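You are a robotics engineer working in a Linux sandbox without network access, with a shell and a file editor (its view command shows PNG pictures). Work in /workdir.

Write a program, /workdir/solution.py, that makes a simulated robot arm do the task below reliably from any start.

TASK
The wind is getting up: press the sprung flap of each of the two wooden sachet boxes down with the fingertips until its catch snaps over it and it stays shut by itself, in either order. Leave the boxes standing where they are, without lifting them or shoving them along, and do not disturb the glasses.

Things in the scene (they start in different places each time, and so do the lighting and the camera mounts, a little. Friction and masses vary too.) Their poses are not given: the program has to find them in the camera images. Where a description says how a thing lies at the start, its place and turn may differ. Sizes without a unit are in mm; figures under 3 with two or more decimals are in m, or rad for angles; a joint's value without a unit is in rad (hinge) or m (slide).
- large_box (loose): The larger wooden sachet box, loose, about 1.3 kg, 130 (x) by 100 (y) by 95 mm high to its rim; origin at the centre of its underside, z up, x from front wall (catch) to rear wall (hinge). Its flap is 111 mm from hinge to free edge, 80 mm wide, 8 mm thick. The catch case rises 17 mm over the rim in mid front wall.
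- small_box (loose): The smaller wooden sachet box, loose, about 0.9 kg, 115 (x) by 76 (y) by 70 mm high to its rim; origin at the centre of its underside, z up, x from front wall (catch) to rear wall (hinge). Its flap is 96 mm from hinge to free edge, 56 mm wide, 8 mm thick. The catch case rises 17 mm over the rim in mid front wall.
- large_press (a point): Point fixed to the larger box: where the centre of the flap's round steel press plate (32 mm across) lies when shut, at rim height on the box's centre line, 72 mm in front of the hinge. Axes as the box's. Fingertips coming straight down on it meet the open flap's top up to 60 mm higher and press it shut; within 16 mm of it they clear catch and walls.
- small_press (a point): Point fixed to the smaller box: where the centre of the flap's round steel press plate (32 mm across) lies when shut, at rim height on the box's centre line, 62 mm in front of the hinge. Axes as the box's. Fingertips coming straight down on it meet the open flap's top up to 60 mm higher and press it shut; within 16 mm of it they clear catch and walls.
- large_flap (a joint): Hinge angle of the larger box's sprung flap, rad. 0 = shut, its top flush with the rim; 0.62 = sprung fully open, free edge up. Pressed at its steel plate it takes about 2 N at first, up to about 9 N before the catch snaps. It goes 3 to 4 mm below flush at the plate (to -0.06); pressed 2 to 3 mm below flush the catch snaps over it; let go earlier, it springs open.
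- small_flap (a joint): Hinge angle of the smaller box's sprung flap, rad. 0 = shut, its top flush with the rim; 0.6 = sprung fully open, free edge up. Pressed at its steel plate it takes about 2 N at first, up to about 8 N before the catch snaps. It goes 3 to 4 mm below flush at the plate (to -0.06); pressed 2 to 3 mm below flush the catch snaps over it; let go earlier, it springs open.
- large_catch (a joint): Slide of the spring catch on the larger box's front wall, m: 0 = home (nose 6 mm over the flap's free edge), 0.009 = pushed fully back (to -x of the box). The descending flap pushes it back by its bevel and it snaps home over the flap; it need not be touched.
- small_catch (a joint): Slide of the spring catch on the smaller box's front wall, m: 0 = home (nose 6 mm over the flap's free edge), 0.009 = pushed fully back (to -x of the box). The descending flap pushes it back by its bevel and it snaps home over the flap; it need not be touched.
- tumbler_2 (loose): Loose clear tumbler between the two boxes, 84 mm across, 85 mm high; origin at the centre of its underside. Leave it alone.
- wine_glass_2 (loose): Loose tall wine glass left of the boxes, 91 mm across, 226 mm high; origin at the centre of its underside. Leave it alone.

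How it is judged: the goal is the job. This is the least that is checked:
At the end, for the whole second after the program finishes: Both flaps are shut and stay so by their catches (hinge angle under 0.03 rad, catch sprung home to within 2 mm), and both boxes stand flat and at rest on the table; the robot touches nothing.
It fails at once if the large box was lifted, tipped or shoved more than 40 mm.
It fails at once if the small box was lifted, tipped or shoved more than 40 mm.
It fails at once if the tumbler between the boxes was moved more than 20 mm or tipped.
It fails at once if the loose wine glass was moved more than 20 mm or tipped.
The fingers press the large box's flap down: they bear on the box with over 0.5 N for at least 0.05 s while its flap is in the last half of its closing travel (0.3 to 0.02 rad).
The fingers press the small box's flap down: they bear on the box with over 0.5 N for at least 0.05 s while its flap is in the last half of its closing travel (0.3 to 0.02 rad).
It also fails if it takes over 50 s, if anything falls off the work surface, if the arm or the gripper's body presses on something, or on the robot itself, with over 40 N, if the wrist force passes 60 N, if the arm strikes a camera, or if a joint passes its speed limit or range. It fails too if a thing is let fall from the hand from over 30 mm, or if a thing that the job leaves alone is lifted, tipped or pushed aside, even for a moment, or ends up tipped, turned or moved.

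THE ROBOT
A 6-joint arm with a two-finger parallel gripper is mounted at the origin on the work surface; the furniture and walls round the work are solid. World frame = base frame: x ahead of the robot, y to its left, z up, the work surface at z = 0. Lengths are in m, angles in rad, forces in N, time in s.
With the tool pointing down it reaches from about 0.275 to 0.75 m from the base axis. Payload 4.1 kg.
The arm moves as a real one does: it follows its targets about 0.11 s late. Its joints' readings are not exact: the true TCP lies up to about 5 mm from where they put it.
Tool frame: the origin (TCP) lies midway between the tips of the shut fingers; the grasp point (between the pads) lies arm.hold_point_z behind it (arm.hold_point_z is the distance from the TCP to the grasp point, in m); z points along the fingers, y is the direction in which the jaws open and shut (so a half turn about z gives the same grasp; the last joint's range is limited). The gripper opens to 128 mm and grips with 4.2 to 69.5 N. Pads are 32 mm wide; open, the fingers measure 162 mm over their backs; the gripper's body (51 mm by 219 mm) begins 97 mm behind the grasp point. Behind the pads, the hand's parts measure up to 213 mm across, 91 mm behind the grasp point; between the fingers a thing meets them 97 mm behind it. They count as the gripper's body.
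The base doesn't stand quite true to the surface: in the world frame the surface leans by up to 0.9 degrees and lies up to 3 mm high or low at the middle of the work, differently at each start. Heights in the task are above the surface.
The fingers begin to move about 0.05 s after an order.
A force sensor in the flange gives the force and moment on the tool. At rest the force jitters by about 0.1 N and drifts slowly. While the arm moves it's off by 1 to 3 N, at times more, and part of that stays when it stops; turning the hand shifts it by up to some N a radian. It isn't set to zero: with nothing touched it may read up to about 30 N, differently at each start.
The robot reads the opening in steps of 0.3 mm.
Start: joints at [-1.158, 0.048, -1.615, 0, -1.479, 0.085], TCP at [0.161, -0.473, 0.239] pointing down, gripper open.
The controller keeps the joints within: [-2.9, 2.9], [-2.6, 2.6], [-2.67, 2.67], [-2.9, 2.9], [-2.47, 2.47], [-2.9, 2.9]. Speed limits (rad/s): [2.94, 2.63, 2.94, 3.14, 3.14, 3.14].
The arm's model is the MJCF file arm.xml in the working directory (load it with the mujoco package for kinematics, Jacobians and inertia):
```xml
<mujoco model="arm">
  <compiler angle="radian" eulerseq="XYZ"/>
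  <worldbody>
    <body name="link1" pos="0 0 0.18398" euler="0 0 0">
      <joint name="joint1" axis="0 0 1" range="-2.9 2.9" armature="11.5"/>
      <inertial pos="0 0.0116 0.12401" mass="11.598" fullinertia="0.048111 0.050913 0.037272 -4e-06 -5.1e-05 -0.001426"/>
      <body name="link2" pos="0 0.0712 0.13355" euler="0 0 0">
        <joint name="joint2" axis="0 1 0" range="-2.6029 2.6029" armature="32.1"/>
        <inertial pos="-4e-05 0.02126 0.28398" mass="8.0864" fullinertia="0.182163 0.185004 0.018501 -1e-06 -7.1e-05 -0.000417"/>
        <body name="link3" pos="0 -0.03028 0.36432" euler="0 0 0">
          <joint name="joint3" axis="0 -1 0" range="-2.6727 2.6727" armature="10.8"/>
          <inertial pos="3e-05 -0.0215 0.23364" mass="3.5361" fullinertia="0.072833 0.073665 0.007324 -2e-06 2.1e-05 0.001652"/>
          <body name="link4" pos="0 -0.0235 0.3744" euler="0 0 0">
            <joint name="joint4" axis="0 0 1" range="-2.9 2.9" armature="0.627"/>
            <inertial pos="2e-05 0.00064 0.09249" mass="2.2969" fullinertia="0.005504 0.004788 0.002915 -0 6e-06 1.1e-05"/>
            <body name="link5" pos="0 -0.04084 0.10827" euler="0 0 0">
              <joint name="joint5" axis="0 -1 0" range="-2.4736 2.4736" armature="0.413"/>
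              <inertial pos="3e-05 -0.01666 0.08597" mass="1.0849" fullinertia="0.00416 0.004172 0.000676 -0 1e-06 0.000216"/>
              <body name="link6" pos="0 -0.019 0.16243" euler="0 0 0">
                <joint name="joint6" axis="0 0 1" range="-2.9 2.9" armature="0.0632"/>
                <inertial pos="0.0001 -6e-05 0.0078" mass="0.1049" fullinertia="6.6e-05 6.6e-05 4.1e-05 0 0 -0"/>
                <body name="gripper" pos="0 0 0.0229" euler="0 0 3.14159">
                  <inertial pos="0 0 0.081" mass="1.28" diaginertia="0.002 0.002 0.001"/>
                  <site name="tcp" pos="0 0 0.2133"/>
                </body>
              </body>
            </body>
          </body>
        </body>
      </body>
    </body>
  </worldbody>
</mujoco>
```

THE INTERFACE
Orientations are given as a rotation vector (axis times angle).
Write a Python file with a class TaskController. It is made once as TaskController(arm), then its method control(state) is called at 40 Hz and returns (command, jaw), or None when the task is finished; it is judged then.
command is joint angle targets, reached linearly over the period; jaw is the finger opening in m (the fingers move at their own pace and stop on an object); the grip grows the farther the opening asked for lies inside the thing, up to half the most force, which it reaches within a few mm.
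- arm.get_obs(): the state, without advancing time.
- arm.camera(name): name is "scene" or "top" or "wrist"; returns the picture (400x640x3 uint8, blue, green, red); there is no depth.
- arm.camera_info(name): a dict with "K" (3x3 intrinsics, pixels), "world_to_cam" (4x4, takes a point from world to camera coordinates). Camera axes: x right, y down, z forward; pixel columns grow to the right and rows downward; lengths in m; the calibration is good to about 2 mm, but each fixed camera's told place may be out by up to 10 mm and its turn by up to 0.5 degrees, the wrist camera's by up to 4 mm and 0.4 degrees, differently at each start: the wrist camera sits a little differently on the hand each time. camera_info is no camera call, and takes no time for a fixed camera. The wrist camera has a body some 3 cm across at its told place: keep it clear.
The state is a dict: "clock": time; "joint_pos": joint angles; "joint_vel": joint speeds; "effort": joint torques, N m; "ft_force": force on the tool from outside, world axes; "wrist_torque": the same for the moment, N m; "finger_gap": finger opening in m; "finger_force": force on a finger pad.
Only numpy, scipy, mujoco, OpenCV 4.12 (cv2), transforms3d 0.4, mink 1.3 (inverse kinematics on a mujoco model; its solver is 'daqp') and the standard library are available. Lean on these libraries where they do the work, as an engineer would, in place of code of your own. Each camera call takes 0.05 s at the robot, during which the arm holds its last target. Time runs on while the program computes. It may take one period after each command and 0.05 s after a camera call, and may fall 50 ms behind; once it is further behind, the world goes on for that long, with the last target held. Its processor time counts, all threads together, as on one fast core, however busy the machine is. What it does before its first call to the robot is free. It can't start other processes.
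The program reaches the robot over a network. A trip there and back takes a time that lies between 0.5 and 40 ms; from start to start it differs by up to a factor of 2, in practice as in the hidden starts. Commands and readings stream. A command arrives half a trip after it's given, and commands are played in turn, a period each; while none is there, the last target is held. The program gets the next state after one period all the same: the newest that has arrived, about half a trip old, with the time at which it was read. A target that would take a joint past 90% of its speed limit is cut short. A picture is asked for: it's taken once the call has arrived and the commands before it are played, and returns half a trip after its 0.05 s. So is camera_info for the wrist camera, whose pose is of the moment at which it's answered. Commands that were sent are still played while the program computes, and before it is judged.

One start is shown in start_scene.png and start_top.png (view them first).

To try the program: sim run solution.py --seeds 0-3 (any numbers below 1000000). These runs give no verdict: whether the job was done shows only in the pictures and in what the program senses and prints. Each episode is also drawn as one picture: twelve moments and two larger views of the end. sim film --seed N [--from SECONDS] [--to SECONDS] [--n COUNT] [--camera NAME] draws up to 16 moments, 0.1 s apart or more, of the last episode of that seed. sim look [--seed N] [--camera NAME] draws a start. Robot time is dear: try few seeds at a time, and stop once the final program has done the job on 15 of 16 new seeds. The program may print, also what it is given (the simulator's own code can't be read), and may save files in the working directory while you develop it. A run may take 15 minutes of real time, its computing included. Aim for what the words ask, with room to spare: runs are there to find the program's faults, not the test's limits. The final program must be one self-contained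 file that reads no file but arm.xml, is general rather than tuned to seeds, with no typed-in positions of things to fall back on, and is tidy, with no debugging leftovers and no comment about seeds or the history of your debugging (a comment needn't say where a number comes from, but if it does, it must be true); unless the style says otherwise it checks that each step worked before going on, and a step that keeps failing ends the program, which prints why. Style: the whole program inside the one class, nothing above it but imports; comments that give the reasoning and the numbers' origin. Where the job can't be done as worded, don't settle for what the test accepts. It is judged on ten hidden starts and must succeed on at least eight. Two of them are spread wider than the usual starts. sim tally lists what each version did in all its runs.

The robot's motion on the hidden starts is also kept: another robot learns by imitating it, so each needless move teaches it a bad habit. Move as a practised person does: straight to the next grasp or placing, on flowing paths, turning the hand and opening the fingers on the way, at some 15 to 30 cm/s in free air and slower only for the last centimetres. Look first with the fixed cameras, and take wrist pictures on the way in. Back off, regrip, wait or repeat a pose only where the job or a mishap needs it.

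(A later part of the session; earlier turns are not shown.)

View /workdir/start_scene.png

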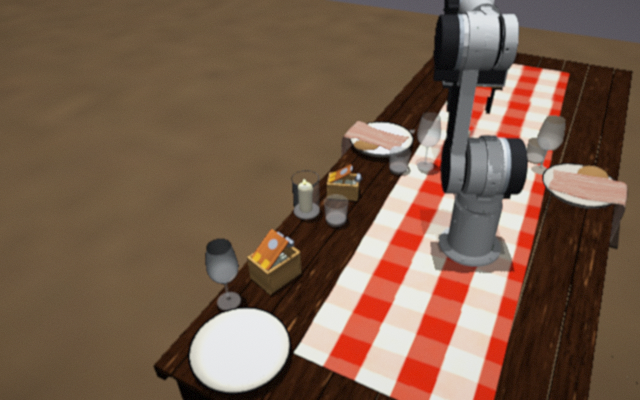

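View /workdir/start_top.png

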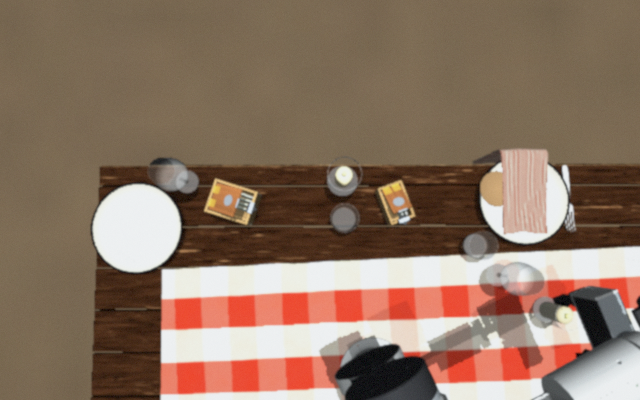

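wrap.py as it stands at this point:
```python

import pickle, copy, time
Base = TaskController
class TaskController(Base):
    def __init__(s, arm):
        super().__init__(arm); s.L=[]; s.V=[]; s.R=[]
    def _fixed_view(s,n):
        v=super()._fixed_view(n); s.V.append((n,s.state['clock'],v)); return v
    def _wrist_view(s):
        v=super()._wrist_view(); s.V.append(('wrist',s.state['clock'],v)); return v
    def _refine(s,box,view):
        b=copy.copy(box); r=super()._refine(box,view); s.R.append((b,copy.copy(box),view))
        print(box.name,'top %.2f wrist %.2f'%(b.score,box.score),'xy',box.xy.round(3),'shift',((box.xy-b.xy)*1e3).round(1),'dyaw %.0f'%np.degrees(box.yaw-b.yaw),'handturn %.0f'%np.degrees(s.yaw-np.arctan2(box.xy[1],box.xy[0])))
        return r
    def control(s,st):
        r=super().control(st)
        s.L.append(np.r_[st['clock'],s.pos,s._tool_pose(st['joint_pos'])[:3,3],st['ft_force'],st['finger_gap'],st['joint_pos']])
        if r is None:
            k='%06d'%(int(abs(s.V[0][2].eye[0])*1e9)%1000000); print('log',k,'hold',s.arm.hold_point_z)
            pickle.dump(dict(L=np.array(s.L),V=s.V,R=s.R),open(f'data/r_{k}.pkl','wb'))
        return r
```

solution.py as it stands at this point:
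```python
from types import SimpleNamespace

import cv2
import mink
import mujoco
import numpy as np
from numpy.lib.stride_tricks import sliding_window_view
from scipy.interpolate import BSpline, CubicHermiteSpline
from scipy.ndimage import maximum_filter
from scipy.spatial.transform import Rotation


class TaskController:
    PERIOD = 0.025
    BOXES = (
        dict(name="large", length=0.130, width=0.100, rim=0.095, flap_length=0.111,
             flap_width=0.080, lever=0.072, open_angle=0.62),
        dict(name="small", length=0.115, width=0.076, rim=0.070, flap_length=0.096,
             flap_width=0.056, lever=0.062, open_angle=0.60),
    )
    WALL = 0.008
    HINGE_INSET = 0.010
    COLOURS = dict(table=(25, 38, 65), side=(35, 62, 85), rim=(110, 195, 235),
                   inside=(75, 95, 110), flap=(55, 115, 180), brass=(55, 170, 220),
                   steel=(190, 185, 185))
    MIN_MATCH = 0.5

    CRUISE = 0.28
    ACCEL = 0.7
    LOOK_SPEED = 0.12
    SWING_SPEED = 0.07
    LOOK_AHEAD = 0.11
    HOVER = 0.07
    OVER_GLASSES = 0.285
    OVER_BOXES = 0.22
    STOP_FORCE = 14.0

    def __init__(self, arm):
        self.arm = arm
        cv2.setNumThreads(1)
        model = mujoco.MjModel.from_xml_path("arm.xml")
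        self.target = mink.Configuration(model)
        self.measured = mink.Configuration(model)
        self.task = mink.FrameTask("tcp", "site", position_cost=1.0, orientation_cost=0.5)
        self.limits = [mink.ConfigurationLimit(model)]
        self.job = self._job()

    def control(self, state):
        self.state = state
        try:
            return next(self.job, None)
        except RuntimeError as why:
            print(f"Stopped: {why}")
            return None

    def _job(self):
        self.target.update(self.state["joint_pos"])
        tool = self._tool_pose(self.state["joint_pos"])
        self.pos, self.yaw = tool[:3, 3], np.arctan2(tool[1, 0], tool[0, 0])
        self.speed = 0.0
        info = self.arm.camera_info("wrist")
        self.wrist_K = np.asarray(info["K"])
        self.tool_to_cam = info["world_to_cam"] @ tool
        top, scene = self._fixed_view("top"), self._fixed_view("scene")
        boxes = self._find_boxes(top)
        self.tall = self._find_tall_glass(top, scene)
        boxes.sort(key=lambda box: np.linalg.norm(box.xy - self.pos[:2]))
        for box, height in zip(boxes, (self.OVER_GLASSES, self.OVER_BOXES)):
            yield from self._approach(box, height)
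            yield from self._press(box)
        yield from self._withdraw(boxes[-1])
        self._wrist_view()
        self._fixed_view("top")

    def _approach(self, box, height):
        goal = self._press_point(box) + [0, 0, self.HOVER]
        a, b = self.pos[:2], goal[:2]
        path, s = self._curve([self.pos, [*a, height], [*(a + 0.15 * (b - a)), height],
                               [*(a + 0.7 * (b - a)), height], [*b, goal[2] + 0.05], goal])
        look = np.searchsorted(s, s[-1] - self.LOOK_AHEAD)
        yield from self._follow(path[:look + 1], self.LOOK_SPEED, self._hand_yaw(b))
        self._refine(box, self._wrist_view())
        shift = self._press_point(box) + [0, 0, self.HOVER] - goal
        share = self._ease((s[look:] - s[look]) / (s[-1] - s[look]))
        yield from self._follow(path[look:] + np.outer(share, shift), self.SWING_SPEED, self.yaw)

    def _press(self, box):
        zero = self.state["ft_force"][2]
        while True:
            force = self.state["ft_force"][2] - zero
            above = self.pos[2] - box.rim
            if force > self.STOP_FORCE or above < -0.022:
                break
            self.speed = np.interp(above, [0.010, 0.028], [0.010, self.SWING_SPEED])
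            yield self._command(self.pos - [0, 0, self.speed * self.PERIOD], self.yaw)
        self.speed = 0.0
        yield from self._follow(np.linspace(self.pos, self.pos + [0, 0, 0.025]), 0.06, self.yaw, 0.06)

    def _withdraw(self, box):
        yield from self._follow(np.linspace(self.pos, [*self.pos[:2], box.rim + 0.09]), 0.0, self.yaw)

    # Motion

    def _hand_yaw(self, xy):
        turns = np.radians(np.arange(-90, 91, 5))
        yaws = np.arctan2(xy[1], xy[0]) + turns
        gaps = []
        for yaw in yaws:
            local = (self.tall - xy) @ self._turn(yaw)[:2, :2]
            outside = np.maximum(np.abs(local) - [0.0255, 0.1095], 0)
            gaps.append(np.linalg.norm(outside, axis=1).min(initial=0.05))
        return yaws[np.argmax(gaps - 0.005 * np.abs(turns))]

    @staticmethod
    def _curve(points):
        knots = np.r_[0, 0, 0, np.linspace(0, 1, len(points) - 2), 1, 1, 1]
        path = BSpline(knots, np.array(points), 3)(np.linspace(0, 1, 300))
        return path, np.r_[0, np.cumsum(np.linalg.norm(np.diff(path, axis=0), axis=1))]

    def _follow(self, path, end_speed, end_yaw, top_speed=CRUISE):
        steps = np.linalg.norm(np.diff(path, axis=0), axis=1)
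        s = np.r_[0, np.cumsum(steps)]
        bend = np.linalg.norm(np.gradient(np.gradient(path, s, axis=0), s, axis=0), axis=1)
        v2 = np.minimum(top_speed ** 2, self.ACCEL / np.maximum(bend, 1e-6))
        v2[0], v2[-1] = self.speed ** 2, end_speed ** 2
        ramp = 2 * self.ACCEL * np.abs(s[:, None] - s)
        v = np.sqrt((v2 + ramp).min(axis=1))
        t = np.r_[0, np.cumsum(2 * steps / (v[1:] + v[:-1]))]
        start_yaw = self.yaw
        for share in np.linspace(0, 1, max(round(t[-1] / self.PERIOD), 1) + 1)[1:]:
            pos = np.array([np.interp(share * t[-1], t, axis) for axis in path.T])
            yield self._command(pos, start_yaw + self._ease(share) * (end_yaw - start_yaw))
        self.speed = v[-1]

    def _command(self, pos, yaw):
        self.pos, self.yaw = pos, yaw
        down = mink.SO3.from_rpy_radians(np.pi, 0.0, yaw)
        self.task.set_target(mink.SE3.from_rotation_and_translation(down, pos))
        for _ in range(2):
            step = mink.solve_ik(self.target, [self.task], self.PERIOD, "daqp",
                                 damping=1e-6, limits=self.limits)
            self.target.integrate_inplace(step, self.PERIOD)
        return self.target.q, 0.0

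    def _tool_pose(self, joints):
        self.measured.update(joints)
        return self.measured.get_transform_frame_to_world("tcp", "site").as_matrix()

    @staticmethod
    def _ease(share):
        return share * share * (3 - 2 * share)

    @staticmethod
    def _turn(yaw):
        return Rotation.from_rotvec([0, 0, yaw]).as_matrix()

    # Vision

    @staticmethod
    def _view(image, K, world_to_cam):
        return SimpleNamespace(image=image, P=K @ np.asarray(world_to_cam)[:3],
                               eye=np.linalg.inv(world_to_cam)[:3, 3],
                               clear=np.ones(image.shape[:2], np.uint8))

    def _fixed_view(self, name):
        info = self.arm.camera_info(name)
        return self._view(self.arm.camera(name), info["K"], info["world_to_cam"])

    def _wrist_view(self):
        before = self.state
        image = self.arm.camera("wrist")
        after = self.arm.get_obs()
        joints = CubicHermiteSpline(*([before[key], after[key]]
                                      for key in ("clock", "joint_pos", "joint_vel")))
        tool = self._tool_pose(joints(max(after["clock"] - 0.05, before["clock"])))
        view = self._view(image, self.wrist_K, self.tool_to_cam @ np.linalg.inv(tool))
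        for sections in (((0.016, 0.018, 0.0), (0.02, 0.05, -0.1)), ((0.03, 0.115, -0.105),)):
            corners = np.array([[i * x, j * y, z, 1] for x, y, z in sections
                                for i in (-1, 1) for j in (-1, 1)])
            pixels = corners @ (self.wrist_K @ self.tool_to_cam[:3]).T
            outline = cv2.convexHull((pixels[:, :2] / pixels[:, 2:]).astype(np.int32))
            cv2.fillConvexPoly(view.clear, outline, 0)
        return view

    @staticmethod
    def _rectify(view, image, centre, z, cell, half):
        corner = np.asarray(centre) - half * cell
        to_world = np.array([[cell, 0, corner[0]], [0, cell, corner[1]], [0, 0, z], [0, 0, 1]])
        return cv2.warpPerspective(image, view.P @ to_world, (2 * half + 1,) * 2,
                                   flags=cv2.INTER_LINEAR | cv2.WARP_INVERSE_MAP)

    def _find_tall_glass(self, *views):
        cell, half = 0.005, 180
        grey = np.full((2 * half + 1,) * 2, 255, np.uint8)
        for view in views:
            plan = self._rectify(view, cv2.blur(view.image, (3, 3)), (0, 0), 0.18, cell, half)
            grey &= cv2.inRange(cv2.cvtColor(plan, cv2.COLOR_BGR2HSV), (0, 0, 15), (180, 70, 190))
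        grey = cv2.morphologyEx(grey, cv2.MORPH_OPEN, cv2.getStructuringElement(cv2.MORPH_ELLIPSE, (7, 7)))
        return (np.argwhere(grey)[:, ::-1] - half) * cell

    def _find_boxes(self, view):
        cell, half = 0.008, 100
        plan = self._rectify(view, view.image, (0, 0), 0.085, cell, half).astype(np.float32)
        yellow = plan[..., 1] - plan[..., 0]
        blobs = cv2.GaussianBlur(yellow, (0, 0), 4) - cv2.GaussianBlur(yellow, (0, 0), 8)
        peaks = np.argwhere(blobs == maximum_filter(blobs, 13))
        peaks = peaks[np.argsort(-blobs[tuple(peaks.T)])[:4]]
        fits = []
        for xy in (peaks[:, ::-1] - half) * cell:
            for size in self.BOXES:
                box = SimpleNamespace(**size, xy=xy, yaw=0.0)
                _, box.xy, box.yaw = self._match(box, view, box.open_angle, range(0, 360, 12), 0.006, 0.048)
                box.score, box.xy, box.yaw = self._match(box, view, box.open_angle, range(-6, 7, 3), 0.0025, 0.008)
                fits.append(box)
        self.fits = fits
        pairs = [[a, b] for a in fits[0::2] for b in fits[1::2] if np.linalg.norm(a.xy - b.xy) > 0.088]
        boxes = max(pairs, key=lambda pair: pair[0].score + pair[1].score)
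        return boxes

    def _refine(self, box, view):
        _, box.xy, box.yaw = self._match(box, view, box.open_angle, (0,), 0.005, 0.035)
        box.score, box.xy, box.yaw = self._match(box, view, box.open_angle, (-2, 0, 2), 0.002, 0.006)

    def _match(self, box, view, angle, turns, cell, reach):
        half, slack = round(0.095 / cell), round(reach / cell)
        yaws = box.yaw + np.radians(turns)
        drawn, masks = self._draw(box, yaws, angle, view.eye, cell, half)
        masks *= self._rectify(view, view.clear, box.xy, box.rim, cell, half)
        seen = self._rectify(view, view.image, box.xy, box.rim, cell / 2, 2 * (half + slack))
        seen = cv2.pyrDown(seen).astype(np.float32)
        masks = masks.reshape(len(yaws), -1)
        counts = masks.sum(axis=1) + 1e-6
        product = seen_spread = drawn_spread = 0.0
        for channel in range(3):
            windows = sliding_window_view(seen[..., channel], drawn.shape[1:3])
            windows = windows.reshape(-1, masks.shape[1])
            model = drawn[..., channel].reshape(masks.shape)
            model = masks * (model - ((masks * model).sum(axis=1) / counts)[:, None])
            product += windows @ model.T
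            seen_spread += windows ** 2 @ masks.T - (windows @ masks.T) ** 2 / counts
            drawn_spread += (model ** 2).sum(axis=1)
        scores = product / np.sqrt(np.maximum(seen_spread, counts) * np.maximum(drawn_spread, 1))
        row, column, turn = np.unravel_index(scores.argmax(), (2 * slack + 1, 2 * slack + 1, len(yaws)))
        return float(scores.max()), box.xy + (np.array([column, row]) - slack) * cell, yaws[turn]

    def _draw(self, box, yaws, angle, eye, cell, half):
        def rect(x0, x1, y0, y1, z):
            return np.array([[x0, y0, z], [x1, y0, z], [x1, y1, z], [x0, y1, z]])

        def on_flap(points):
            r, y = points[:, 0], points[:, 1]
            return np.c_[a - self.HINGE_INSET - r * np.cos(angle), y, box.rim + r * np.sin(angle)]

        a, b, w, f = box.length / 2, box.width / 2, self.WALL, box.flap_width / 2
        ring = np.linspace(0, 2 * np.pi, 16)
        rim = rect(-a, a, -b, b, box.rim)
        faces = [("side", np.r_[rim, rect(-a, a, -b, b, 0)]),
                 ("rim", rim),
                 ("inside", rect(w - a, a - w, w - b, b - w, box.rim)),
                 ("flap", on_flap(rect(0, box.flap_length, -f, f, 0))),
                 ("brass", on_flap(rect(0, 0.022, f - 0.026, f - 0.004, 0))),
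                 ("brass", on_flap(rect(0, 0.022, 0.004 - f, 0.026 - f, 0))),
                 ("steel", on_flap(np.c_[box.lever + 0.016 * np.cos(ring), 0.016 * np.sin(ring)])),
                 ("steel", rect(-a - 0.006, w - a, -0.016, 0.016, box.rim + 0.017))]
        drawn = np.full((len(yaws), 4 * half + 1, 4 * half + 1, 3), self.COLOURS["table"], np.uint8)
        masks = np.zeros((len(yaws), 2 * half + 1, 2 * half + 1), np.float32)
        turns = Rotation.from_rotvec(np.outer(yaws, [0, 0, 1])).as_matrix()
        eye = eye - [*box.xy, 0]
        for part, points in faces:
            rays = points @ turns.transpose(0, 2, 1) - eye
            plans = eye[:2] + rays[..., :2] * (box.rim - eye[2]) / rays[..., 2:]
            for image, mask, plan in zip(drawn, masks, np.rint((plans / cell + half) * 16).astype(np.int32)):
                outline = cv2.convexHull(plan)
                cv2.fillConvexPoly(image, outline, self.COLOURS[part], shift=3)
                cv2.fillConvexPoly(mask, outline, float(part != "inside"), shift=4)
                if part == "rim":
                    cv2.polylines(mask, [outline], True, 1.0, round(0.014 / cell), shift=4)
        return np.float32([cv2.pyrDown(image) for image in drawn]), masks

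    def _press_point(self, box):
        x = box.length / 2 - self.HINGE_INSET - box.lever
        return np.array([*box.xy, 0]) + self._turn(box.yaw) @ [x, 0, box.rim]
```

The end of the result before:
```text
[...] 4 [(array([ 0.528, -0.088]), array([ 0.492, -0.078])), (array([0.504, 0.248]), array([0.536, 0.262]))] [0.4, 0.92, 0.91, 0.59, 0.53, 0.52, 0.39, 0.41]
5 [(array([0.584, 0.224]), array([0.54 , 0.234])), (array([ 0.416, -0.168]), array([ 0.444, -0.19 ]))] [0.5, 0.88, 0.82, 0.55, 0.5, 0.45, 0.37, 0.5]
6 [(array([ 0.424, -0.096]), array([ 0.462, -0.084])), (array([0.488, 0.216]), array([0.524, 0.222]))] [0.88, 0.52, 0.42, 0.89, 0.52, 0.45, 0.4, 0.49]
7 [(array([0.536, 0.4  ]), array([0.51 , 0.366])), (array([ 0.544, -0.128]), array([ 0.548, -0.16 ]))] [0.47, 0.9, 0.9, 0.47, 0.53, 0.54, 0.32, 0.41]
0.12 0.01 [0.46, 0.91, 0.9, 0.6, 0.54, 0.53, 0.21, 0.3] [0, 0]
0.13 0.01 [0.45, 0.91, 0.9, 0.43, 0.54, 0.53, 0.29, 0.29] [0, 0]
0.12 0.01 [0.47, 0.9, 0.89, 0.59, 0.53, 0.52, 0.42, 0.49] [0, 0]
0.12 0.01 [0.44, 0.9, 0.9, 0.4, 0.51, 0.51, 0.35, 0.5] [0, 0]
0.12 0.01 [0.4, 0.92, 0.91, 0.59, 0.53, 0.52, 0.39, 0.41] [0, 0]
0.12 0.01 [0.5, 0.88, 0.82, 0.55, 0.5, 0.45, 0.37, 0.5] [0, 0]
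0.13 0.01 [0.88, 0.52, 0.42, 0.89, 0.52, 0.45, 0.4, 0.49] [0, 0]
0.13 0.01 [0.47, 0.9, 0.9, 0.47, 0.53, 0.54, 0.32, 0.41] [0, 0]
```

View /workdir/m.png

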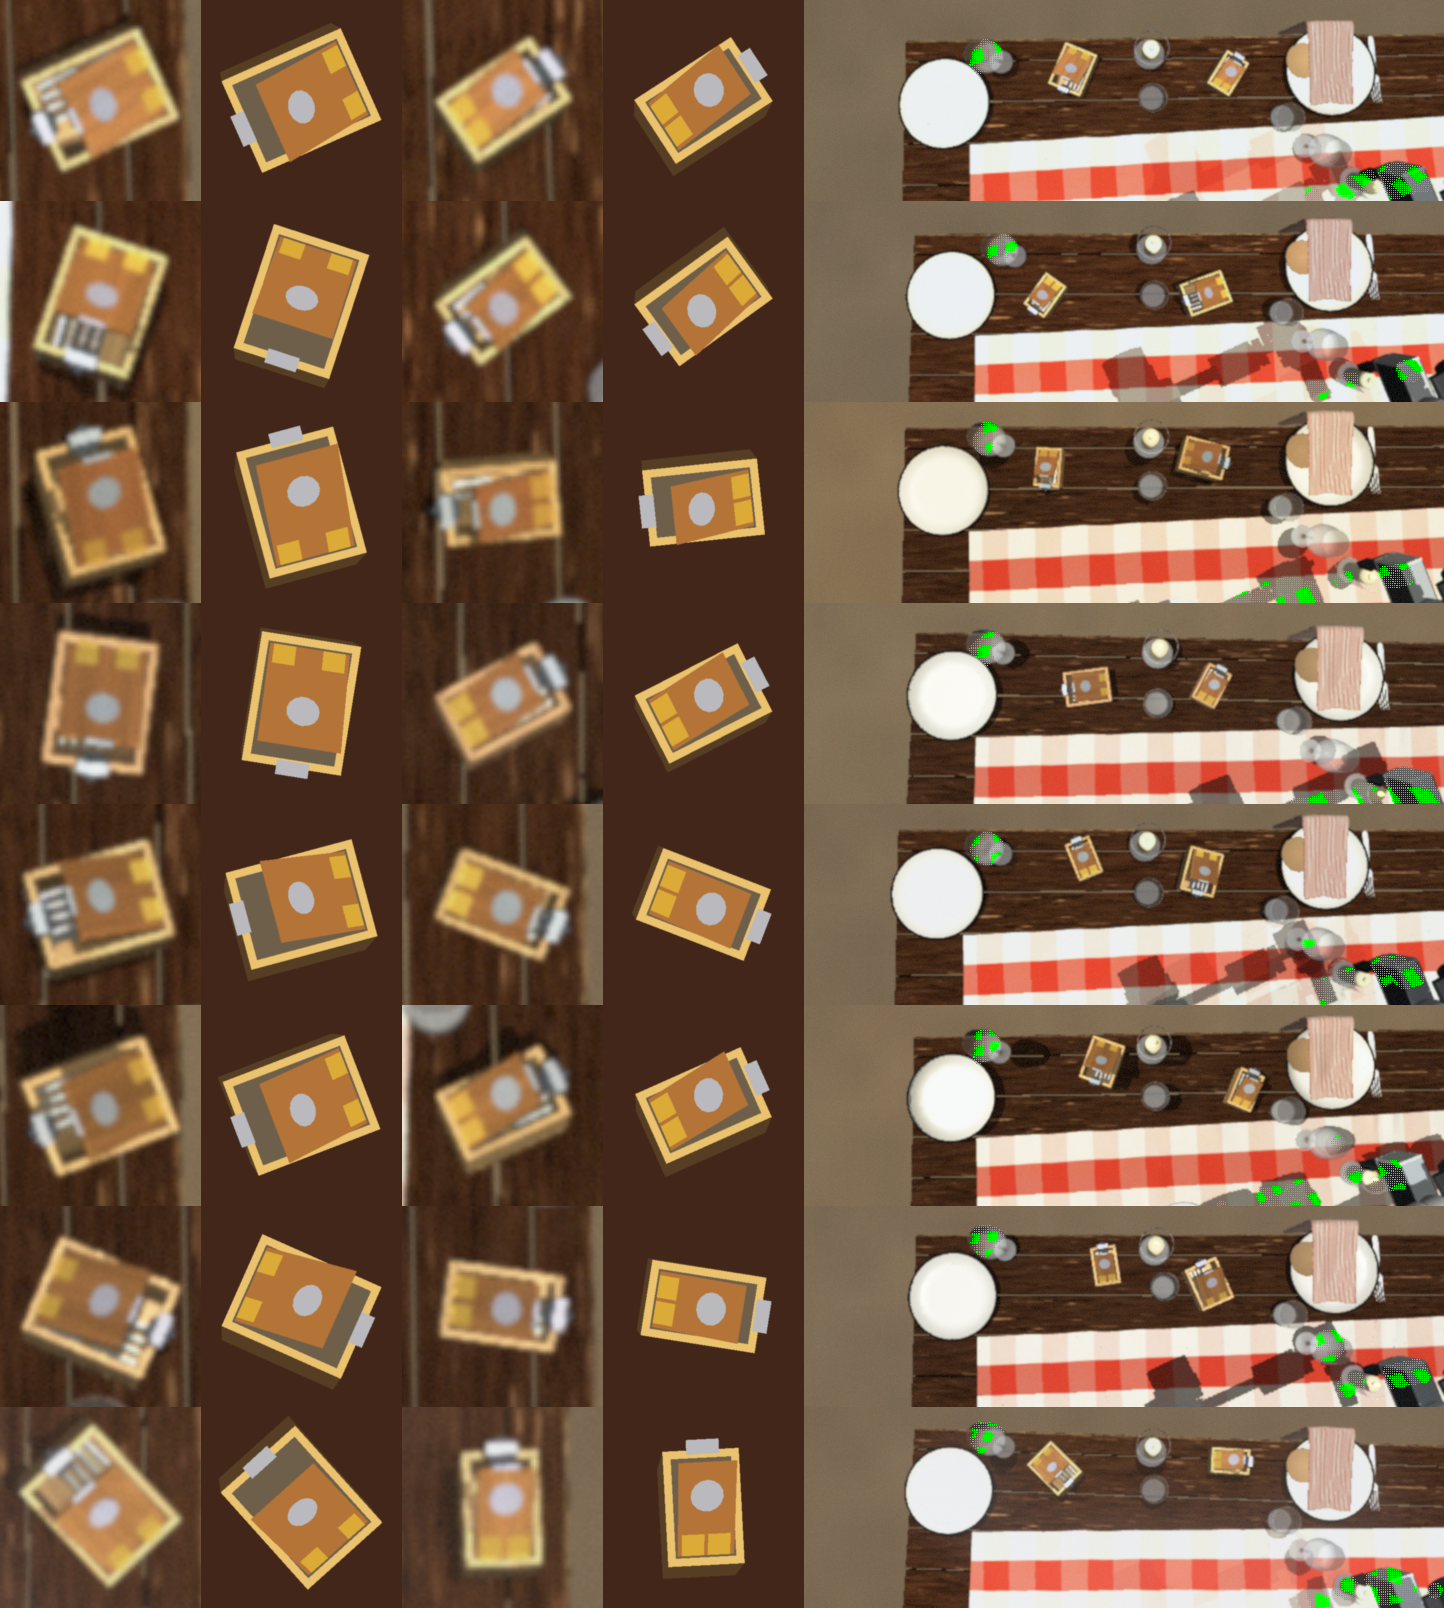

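```bash
cd /workdir; sed -i 's/0.006, 0.048)/0.006, 0.06)/; s/\[:4\]\]/[:5]]/; s/range(-6, 7, 3)/range(-9, 10, 3)/' solution.py; cat solution.py wrap.py > dev.py; sim run dev.py --seeds 0-1; python3 -c "import matplotlib; print('mpl')"
```

```text
seed 0: ran (13.04 s, 0.09 s of it while the program computed)
  peaks (forces smoothed over 0.04 s; joint_speed as a share of its limit): {'wrist_N': 23.23, 'joint_speed': 0.22}
  printed:
    small top 0.90 wrist 0.77 xy [ 0.47  -0.077] shift [-5. -3.] dyaw 0 handturn -0
    large top 0.90 wrist 0.79 xy [0.464 0.285] shift [-7. -5.] dyaw -2 handturn 2
    log 040466 hold 0.0115
seed 1: ran (13.78 s, 0.07 s of it while the program computed)
  peaks (forces smoothed over 0.04 s; joint_speed as a share of its limit): {'wrist_N': 22.65, 'joint_speed': 0.22}
  printed:
    large top 0.89 wrist 0.90 xy [ 0.519 -0.075] shift [  7. -15.] dyaw -2 handturn -0
    small top 0.90 wrist 0.83 xy [0.503 0.38 ] shift [  7. -13.] dyaw 0 handturn 2
    log 769998 hold 0.0115
seed 0 drawn, picture: /workdir/pics/film_10_0.png
seed 1 drawn, picture: /workdir/pics/film_10_1.png
2 run
Traceback (most recent call last):
  File "<string>", line 1, in <module>
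    import matplotlib; print('mpl')
    ^^^^^^^^^^^^^^^^^
ModuleNotFoundError: No module named 'matplotlib'
```

View /workdir/pics/film_10_1.png

```bash
cd /workdir; cat > pl.py <<'E'
import pickle,sys,numpy as np,cv2
rows=[]
def plot(series,xr,yr,dx,dy,w=640,h=300):
    im=np.full((h,w,3),255,'u1')
    f=lambda x,y:np.c_[(np.array(x)-xr[0])/(xr[1]-xr[0])*w,h-(np.array(y)-yr[0])/(yr[1]-yr[0])*h].astype('i4')
    for x in np.arange(np.ceil(xr[0]/dx)*dx,xr[1],dx):
        p=f([x,x],yr);cv2.polylines(im,[p],0,(220,)*3);cv2.putText(im,'%g'%x,(int(p[0,0]),h-3),0,.35,0)
    for y in np.arange(np.ceil(yr[0]/dy)*dy,yr[1],dy):
        p=f(xr,[y,y]);cv2.polylines(im,[p],0,(220,)*3);cv2.putText(im,'%g'%y,(0,int(p[0,1])),0,.35,0)
    for (x,y),c in zip(series,[(0,0,255),(0,160,0),(255,0,0)]):cv2.polylines(im,[f(x,y)],0,c)
    return im
for k in sys.argv[1:]:
    d=pickle.load(open(f'data/r_{k}.pkl','rb'));L=d['L'];r=[]
    for _,b,_ in (d['R'][0],d['R'][-1]):
        m=L[(np.linalg.norm(L[:,4:6]-b.xy,axis=1)<.05)&(L[:,6]<b.rim+.08)]
        r.append(plot([((m[:,6]-b.rim)*1e3,m[:,i]-m[0,i]) for i in (9,8,7)],(-20,80),(-8,26),10,5))
    ok=np.r_[True,np.diff(L[:,0])>0];M=L[ok]
    r.append(plot([(M[1:,0],np.linalg.norm(np.diff(M[:,4:7],axis=0),axis=1)/np.diff(M[:,0])*100),(M[:,0],M[:,6]*100),(M[:,0],M[:,9]-M[0,9])],(0,L[-1,0]),(-5,35),1,5))
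    rows.append(np.hstack(r))
    W=[cv2.resize(v.image+(1-v.clear[...,None])*np.uint8([0,30,0]),(480,300)) for n,t,v in d['V'][2:6]]
    rows.append(np.hstack(W+[W[0]*0]*(4-len(W))))
cv2.imwrite('m.png',np.vstack(rows))
E
python3 pl.py 040466 769998
```

View /workdir/m.png

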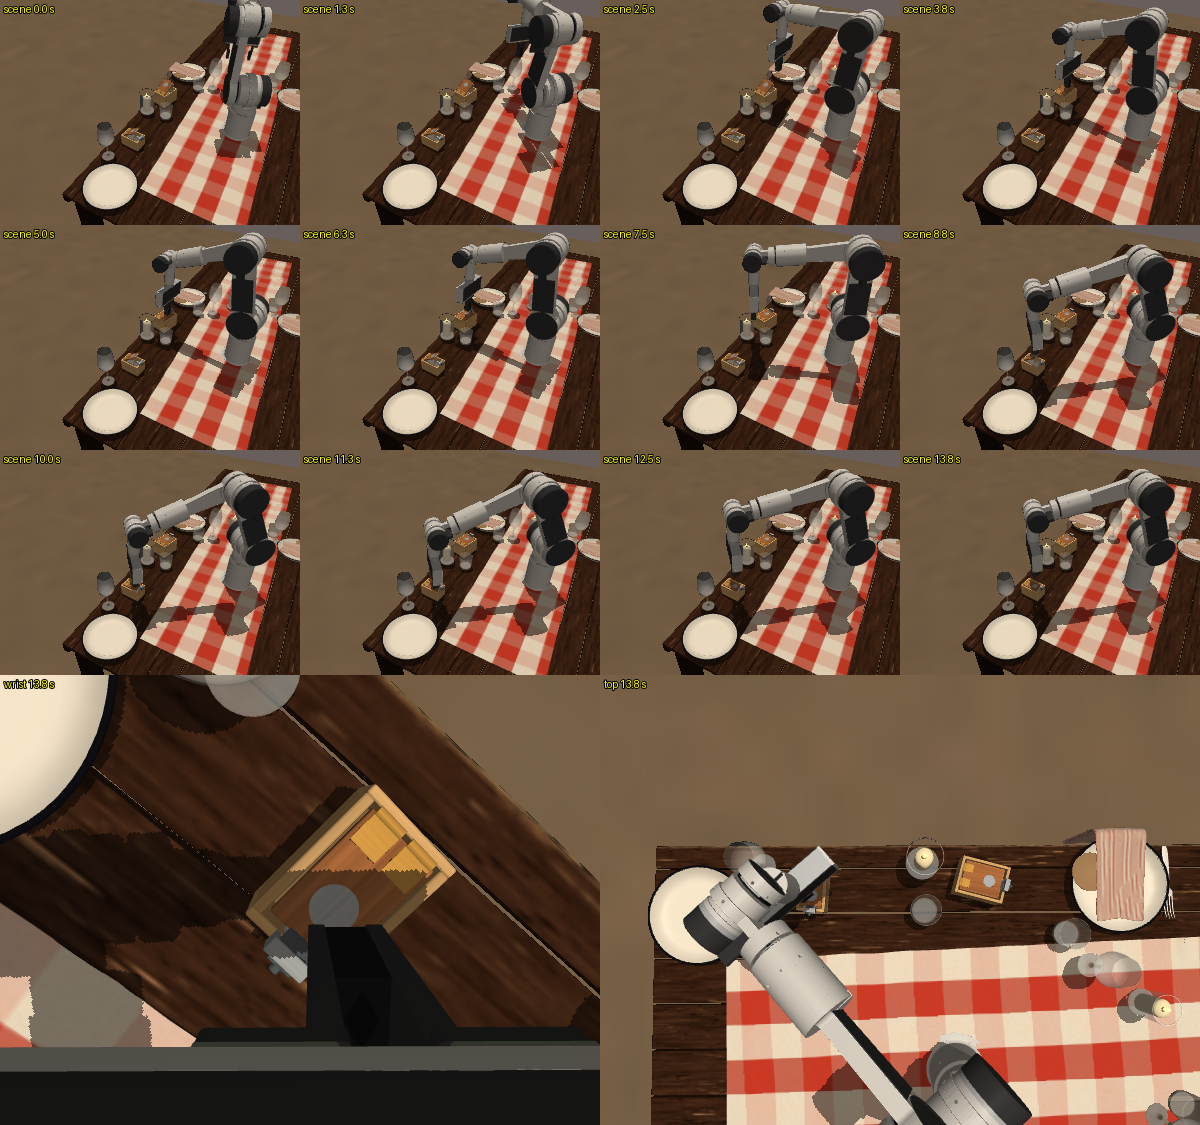

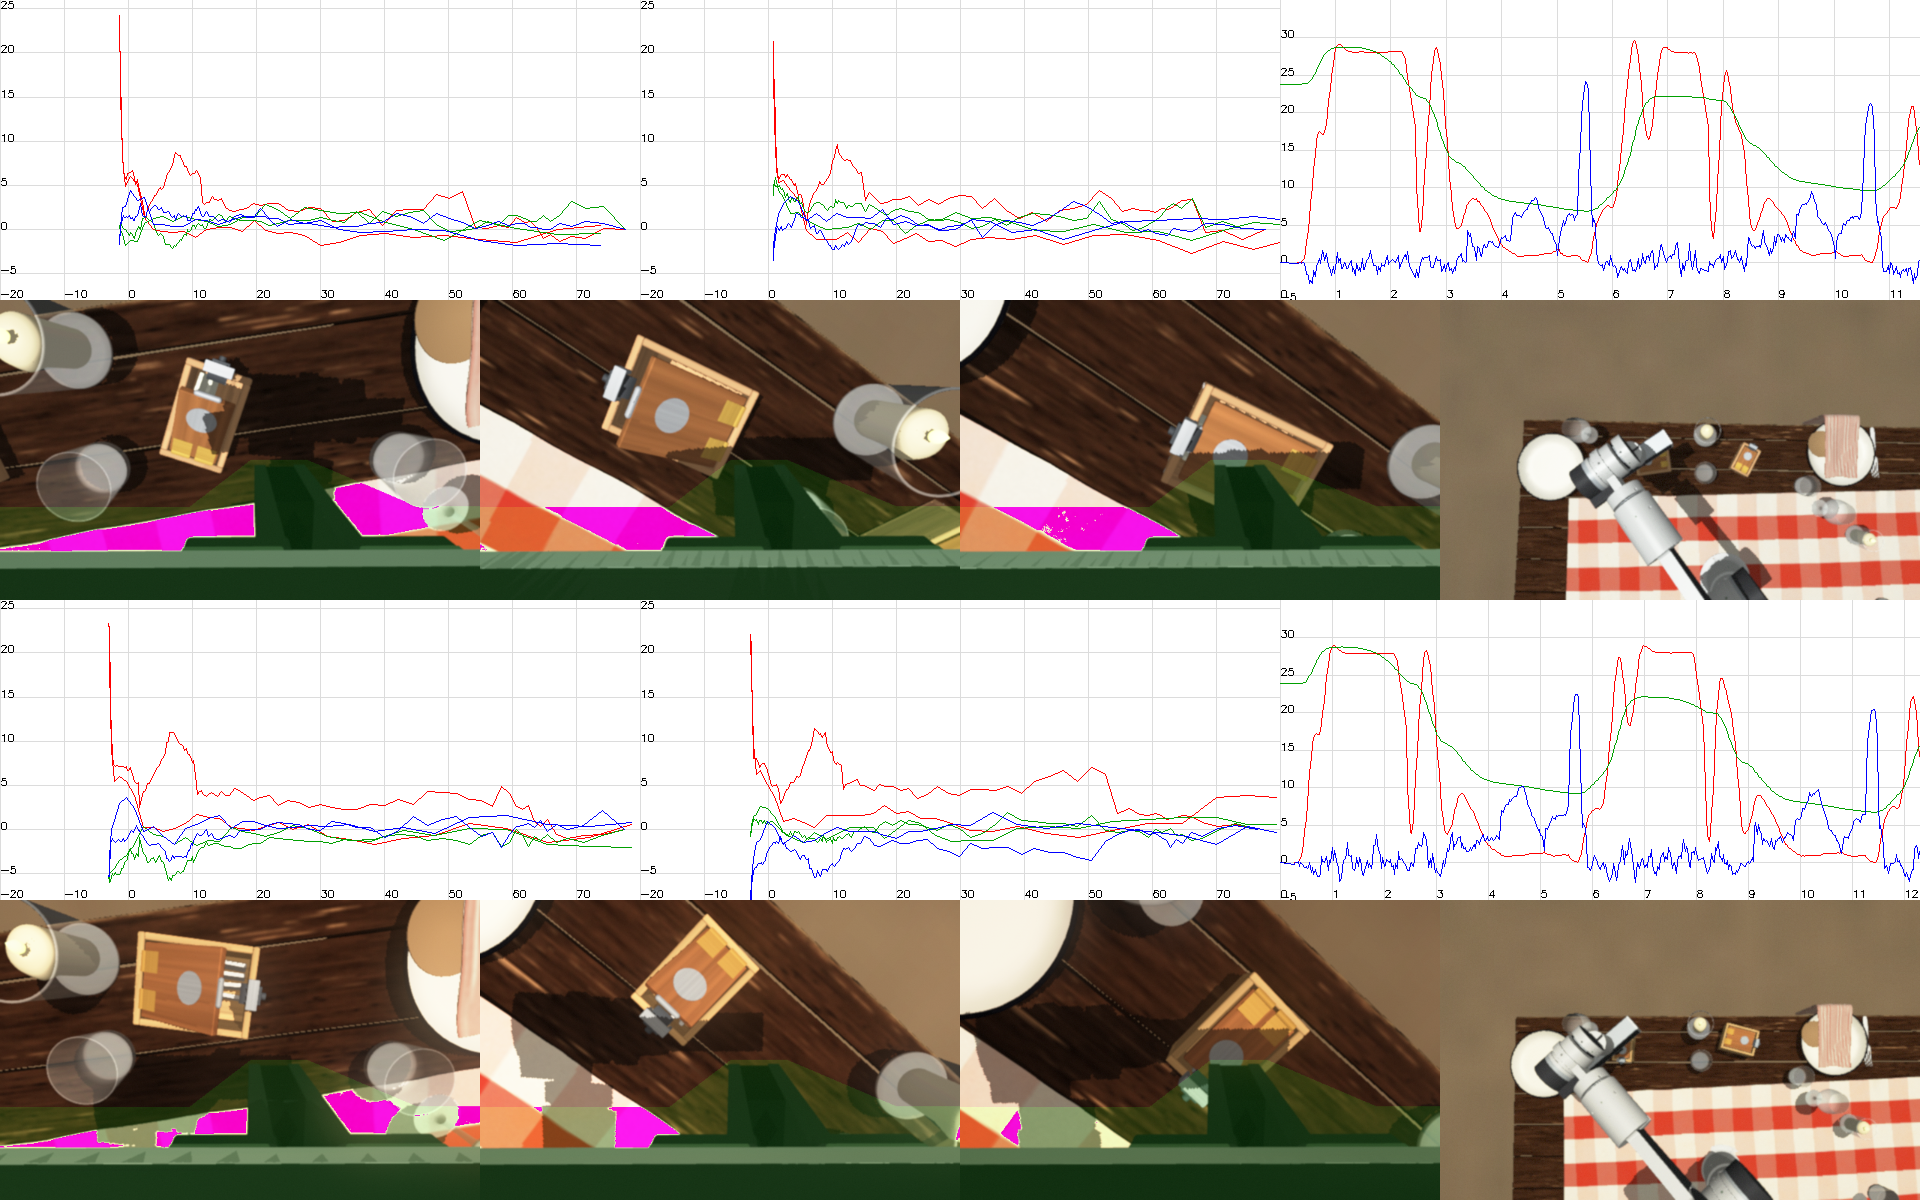

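```bash
cd /workdir; cat > t4.py <<'E'
import pickle,sys,numpy as np,cv2,copy,time
from solution import TaskController as T
c=T(None);rows=[]
def fit(b,v,ang):
    b=copy.copy(b)
    _,b.xy,b.yaw=c._match(b,v,ang,(0,),.005,.035)
    b.score,b.xy,b.yaw=c._match(b,v,ang,(-2,0,2),.002,.006);return b
def ov(b,v,ang):
    a=c._rectify(v,v.image,b.xy,b.rim,.0004,220);m=c._draw(b,[b.yaw],ang,v.eye,.0004,220)[0][0].astype('u1')
    a[cv2.Canny(m,50,90)>0]=(0,255,0);return a
for k in sys.argv[1:]:
    d=pickle.load(open(f'data/r_{k}.pkl','rb'));r=[]
    L=d['L'];print('gaps',[round(x,3) for x in np.diff(L[:,0]) if x>.045])
    for b,v,ang in [(b,v,b.open_angle) for b,_,v in d['R']]+[(d['R'][1][1],d['V'][4][2],0),(d['R'][0][1],d['V'][5][2],0)]:
        t=time.time();o=fit(b,v,b.open_angle);t=time.time()-t;s=fit(b,v,0);print(k,b.name,ang,'open %.2f shut %.2f'%(o.score,s.score),(o if ang else s).xy.round(3),'%.3f'%t)
        r.append(ov(o if ang else s,v,ang))
    rows.append(np.hstack(r))
cv2.imwrite('m.png',np.vstack(rows))
E
OMP_NUM_THREADS=1 python3 t4.py 040466 769998
```

View /workdir/m.png

```text
gaps [np.float64(0.308), np.float64(0.108), np.float64(0.108)]
040466 small 0.6 open 0.77 shut 0.71 [ 0.47  -0.077] 0.012
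040466 large 0.62 open 0.79 shut 0.69 [0.464 0.285] 0.009
040466 large 0 open 0.73 shut 0.73 [0.464 0.285] 0.009
040466 small 0 open 0.87 shut 0.90 [ 0.476 -0.075] 0.009
gaps [np.float64(0.275), np.float64(0.108), np.float64(0.108)]
769998 large 0.62 open 0.90 shut 0.76 [ 0.519 -0.075] 0.010
769998 small 0.6 open 0.83 shut 0.77 [0.503 0.38 ] 0.009
769998 small 0 open 0.68 shut 0.71 [0.501 0.38 ] 0.010
769998 large 0 open 0.87 shut 0.90 [ 0.512 -0.062] 0.009
```

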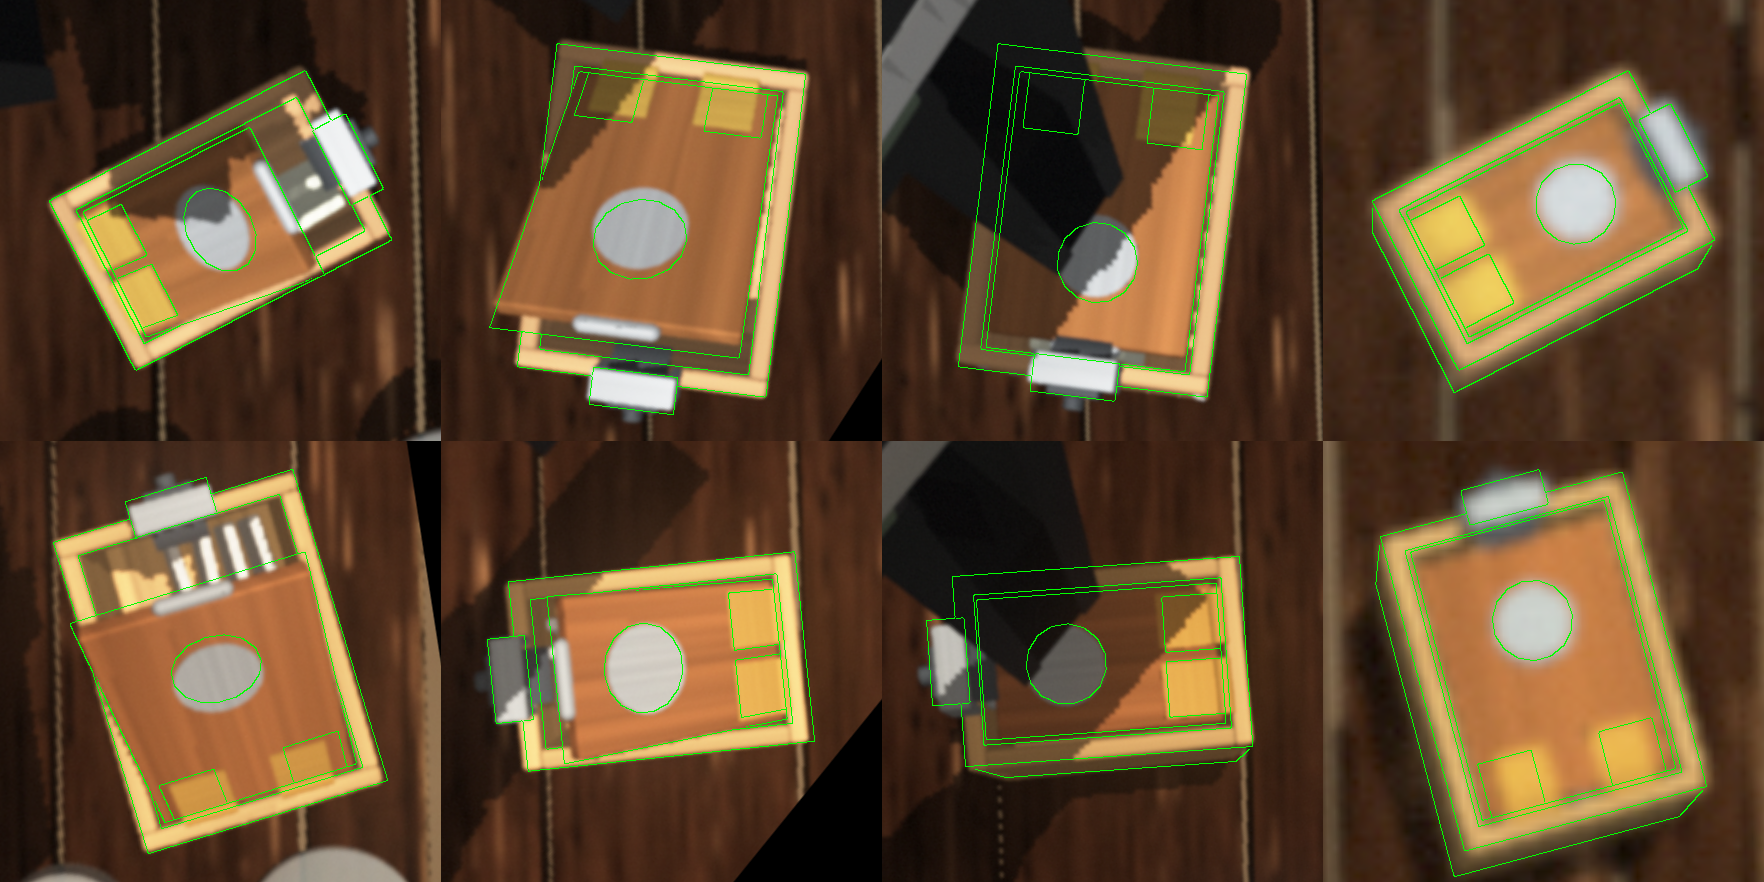

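```bash
cd /workdir; python3 - <<'E'
s=open('solution.py').read()
s=s.replace("return np.c_[a - self.HINGE_INSET - r * np.cos(angle), y, box.rim + r * np.sin(angle)]","return np.c_[a - self.HINGE_INSET - r * np.cos(angle) + 0.004*np.sin(angle), y, box.rim + r * np.sin(angle)+0.004*(np.cos(angle)-1)]")
s=s.replace("0, 0.022, f - 0.026, f - 0.004","-0.002, 0.022, f/2 - 0.012, f/2 + 0.012").replace("0, 0.022, 0.004 - f, 0.026 - f","-0.002, 0.022, -f/2 - 0.012, -f/2 + 0.012")
s=s.replace("seen = cv2.pyrDown(seen).astype(np.float32)","seen, drawn = self._features(cv2.pyrDown(seen)), self._features(drawn)")
s=s.replace('float(part != "inside")','1.0 if part != "inside" else self.IW')
s=s.replace("model = masks * (model - ((masks * model).sum(axis=1) / counts)[:, None])\n            product += windows @ model.T","model = model - ((masks * model).sum(axis=1) / counts)[:, None]\n            product += windows @ (masks * model).T").replace("(model ** 2).sum","(masks * model ** 2).sum")
s+='''
    IW=0.3; LW=0.2
    def _features(self, image):
        mix = np.float32([[0, -1.5, 1.5], [-1, 1, 0], [0, self.LW, 0]])
        return np.log((image.astype(np.float32) + 3) / 100) @ mix.T
'''
open('solution.py','w').write(s)
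E
cat > t5.py <<'E'
import pickle,sys,numpy as np,cv2,copy,glob
from solution import TaskController as T
c=T(None)
def fit(b,v,ang):
    b=copy.copy(b)
    _,b.xy,b.yaw=c._match(b,v,ang,(0,),.005,.035)
    b.score,b.xy,b.yaw=c._match(b,v,ang,(-2,0,2),.002,.006);return b
C=[]
for f in glob.glob('data/r_*'):
    d=pickle.load(open(f,'rb'));C+=[(b,v,b.open_angle) for b,_,v in d['R']]+[(b,d['V'][0][2],b.open_angle) for b,_,v in d['R']]+[(d['R'][1][1],d['V'][4][2],0),(d['R'][0][1],d['V'][5][2],0)]
col={k:[] for k in c.COLOURS}
for b,v,a in C:
    b=fit(b,v,a);im=c._rectify(v,v.image,b.xy,b.rim,.001,90);m=c._draw(b,[b.yaw],a,v.eye,.001,90)[0][0]
    for k in col: col[k]+=list(im[(m==c.COLOURS[k]).all(-1)])
c.COLOURS={k:tuple(np.median(v,0).tolist()) for k,v in col.items()};print(c.COLOURS)
for c.IW in (0.,.3,1.):
  for c.LW in (0,.2,.4):
    print(c.IW,c.LW,' '.join('%.2f/%+.2f'%((x:=fit(b,v,a).score),x-fit(b,v,b.open_angle-a).score) for b,v,a in C))
E
OMP_NUM_THREADS=1 python3 t5.py
```

```text
{'table': (23.0, 38.0, 64.0), 'side': (55.0, 84.0, 107.0), 'rim': (110.0, 167.0, 211.0), 'inside': (80.0, 103.0, 126.0), 'flap': (63.0, 108.0, 166.0), 'brass': (77.0, 163.0, 211.0), 'steel': (178.0, 179.0, 179.0)}
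0.0 0 0.25/+0.10 0.27/+0.03 0.23/+0.04 0.23/+0.06 0.22/+0.05 0.23/+0.02 0.28/+0.08 0.27/+0.07 0.23/+0.03 0.21/+0.04 0.27/+0.05 0.23/+0.02
0.0 0.2 0.27/+0.12 0.29/+0.04 0.24/+0.04 0.24/+0.06 0.24/+0.05 0.24/+0.02 0.30/+0.10 0.29/+0.08 0.24/+0.03 0.22/+0.04 0.29/+0.04 0.25/+0.03
0.0 0.4 0.31/+0.11 0.34/+0.05 0.26/+0.05 0.28/+0.07 0.29/+0.06 0.27/+0.02 0.37/+0.10 0.33/+0.08 0.27/+0.04 0.26/+0.05 0.33/+0.02 0.28/+0.03
0.3 0 0.25/+0.10 0.27/+0.04 0.23/+0.04 0.23/+0.06 0.22/+0.05 0.23/+0.02 0.28/+0.08 0.27/+0.07 0.23/+0.03 0.21/+0.04 0.27/+0.07 0.23/+0.02
0.3 0.2 0.27/+0.12 0.29/+0.04 0.24/+0.04 0.24/+0.06 0.24/+0.05 0.24/+0.02 0.30/+0.10 0.29/+0.08 0.24/+0.03 0.22/+0.04 0.29/+0.06 0.24/+0.03
0.3 0.4 0.31/+0.11 0.33/+0.05 0.26/+0.05 0.28/+0.07 0.29/+0.06 0.27/+0.02 0.37/+0.10 0.33/+0.08 0.27/+0.04 0.26/+0.05 0.33/+0.05 0.28/+0.03
1.0 0 0.26/+0.11 0.27/+0.04 0.23/+0.04 0.23/+0.06 0.22/+0.06 0.23/+0.02 0.27/+0.09 0.27/+0.07 0.23/+0.03 0.21/+0.04 0.27/+0.10 0.23/+0.02
1.0 0.2 0.27/+0.13 0.28/+0.05 0.23/+0.04 0.24/+0.06 0.23/+0.06 0.24/+0.02 0.30/+0.10 0.28/+0.08 0.24/+0.03 0.22/+0.05 0.28/+0.10 0.24/+0.03
1.0 0.4 0.31/+0.11 0.33/+0.05 0.26/+0.05 0.27/+0.06 0.28/+0.06 0.27/+0.02 0.36/+0.09 0.32/+0.08 0.27/+0.04 0.26/+0.05 0.33/+0.08 0.27/+0.03
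```

```bash
cd /workdir; sed -i 's/np.maximum(seen_spread, counts) \* np.maximum(drawn_spread, 1)/np.maximum(seen_spread * drawn_spread, 1.0)/' solution.py; OMP_NUM_THREADS=1 python3 t5.py
```

```text
{'table': (23.0, 38.0, 64.0), 'side': (50.0, 76.0, 98.0), 'rim': (110.0, 167.0, 211.0), 'inside': (82.0, 105.0, 128.0), 'flap': (63.0, 108.0, 166.0), 'brass': (78.0, 164.0, 213.0), 'steel': (178.0, 179.0, 179.0)}
0.0 0 0.90/+0.37 0.89/+0.11 0.89/+0.14 0.84/+0.24 0.92/+0.24 0.90/+0.07 0.91/+0.27 0.93/+0.22 0.88/+0.13 0.88/+0.16 0.92/+0.18 0.88/+0.07
0.0 0.2 0.90/+0.42 0.89/+0.12 0.88/+0.16 0.84/+0.25 0.90/+0.23 0.90/+0.08 0.89/+0.28 0.92/+0.26 0.89/+0.14 0.88/+0.19 0.90/+0.15 0.89/+0.08
0.0 0.4 0.91/+0.34 0.89/+0.13 0.88/+0.17 0.85/+0.24 0.87/+0.17 0.90/+0.08 0.88/+0.23 0.90/+0.23 0.90/+0.15 0.89/+0.19 0.86/+0.09 0.90/+0.08
0.3 0 0.89/+0.37 0.89/+0.11 0.88/+0.14 0.84/+0.24 0.92/+0.24 0.90/+0.08 0.90/+0.27 0.93/+0.22 0.88/+0.12 0.88/+0.15 0.92/+0.26 0.88/+0.08
0.3 0.2 0.89/+0.42 0.89/+0.12 0.88/+0.15 0.84/+0.25 0.90/+0.23 0.90/+0.08 0.89/+0.27 0.91/+0.25 0.88/+0.14 0.88/+0.19 0.90/+0.22 0.89/+0.08
0.3 0.4 0.90/+0.33 0.89/+0.13 0.88/+0.16 0.85/+0.24 0.87/+0.18 0.90/+0.08 0.87/+0.22 0.89/+0.23 0.89/+0.15 0.88/+0.19 0.86/+0.14 0.89/+0.08
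1.0 0 0.88/+0.37 0.88/+0.12 0.87/+0.12 0.83/+0.23 0.91/+0.24 0.89/+0.09 0.88/+0.26 0.92/+0.22 0.87/+0.12 0.87/+0.15 0.92/+0.36 0.88/+0.09
1.0 0.2 0.88/+0.41 0.88/+0.13 0.86/+0.14 0.83/+0.24 0.90/+0.24 0.89/+0.09 0.87/+0.26 0.90/+0.25 0.88/+0.14 0.87/+0.18 0.90/+0.31 0.88/+0.09
1.0 0.4 0.88/+0.32 0.88/+0.13 0.86/+0.15 0.84/+0.23 0.87/+0.20 0.89/+0.09 0.86/+0.22 0.88/+0.23 0.88/+0.14 0.88/+0.18 0.86/+0.22 0.89/+0.10
```

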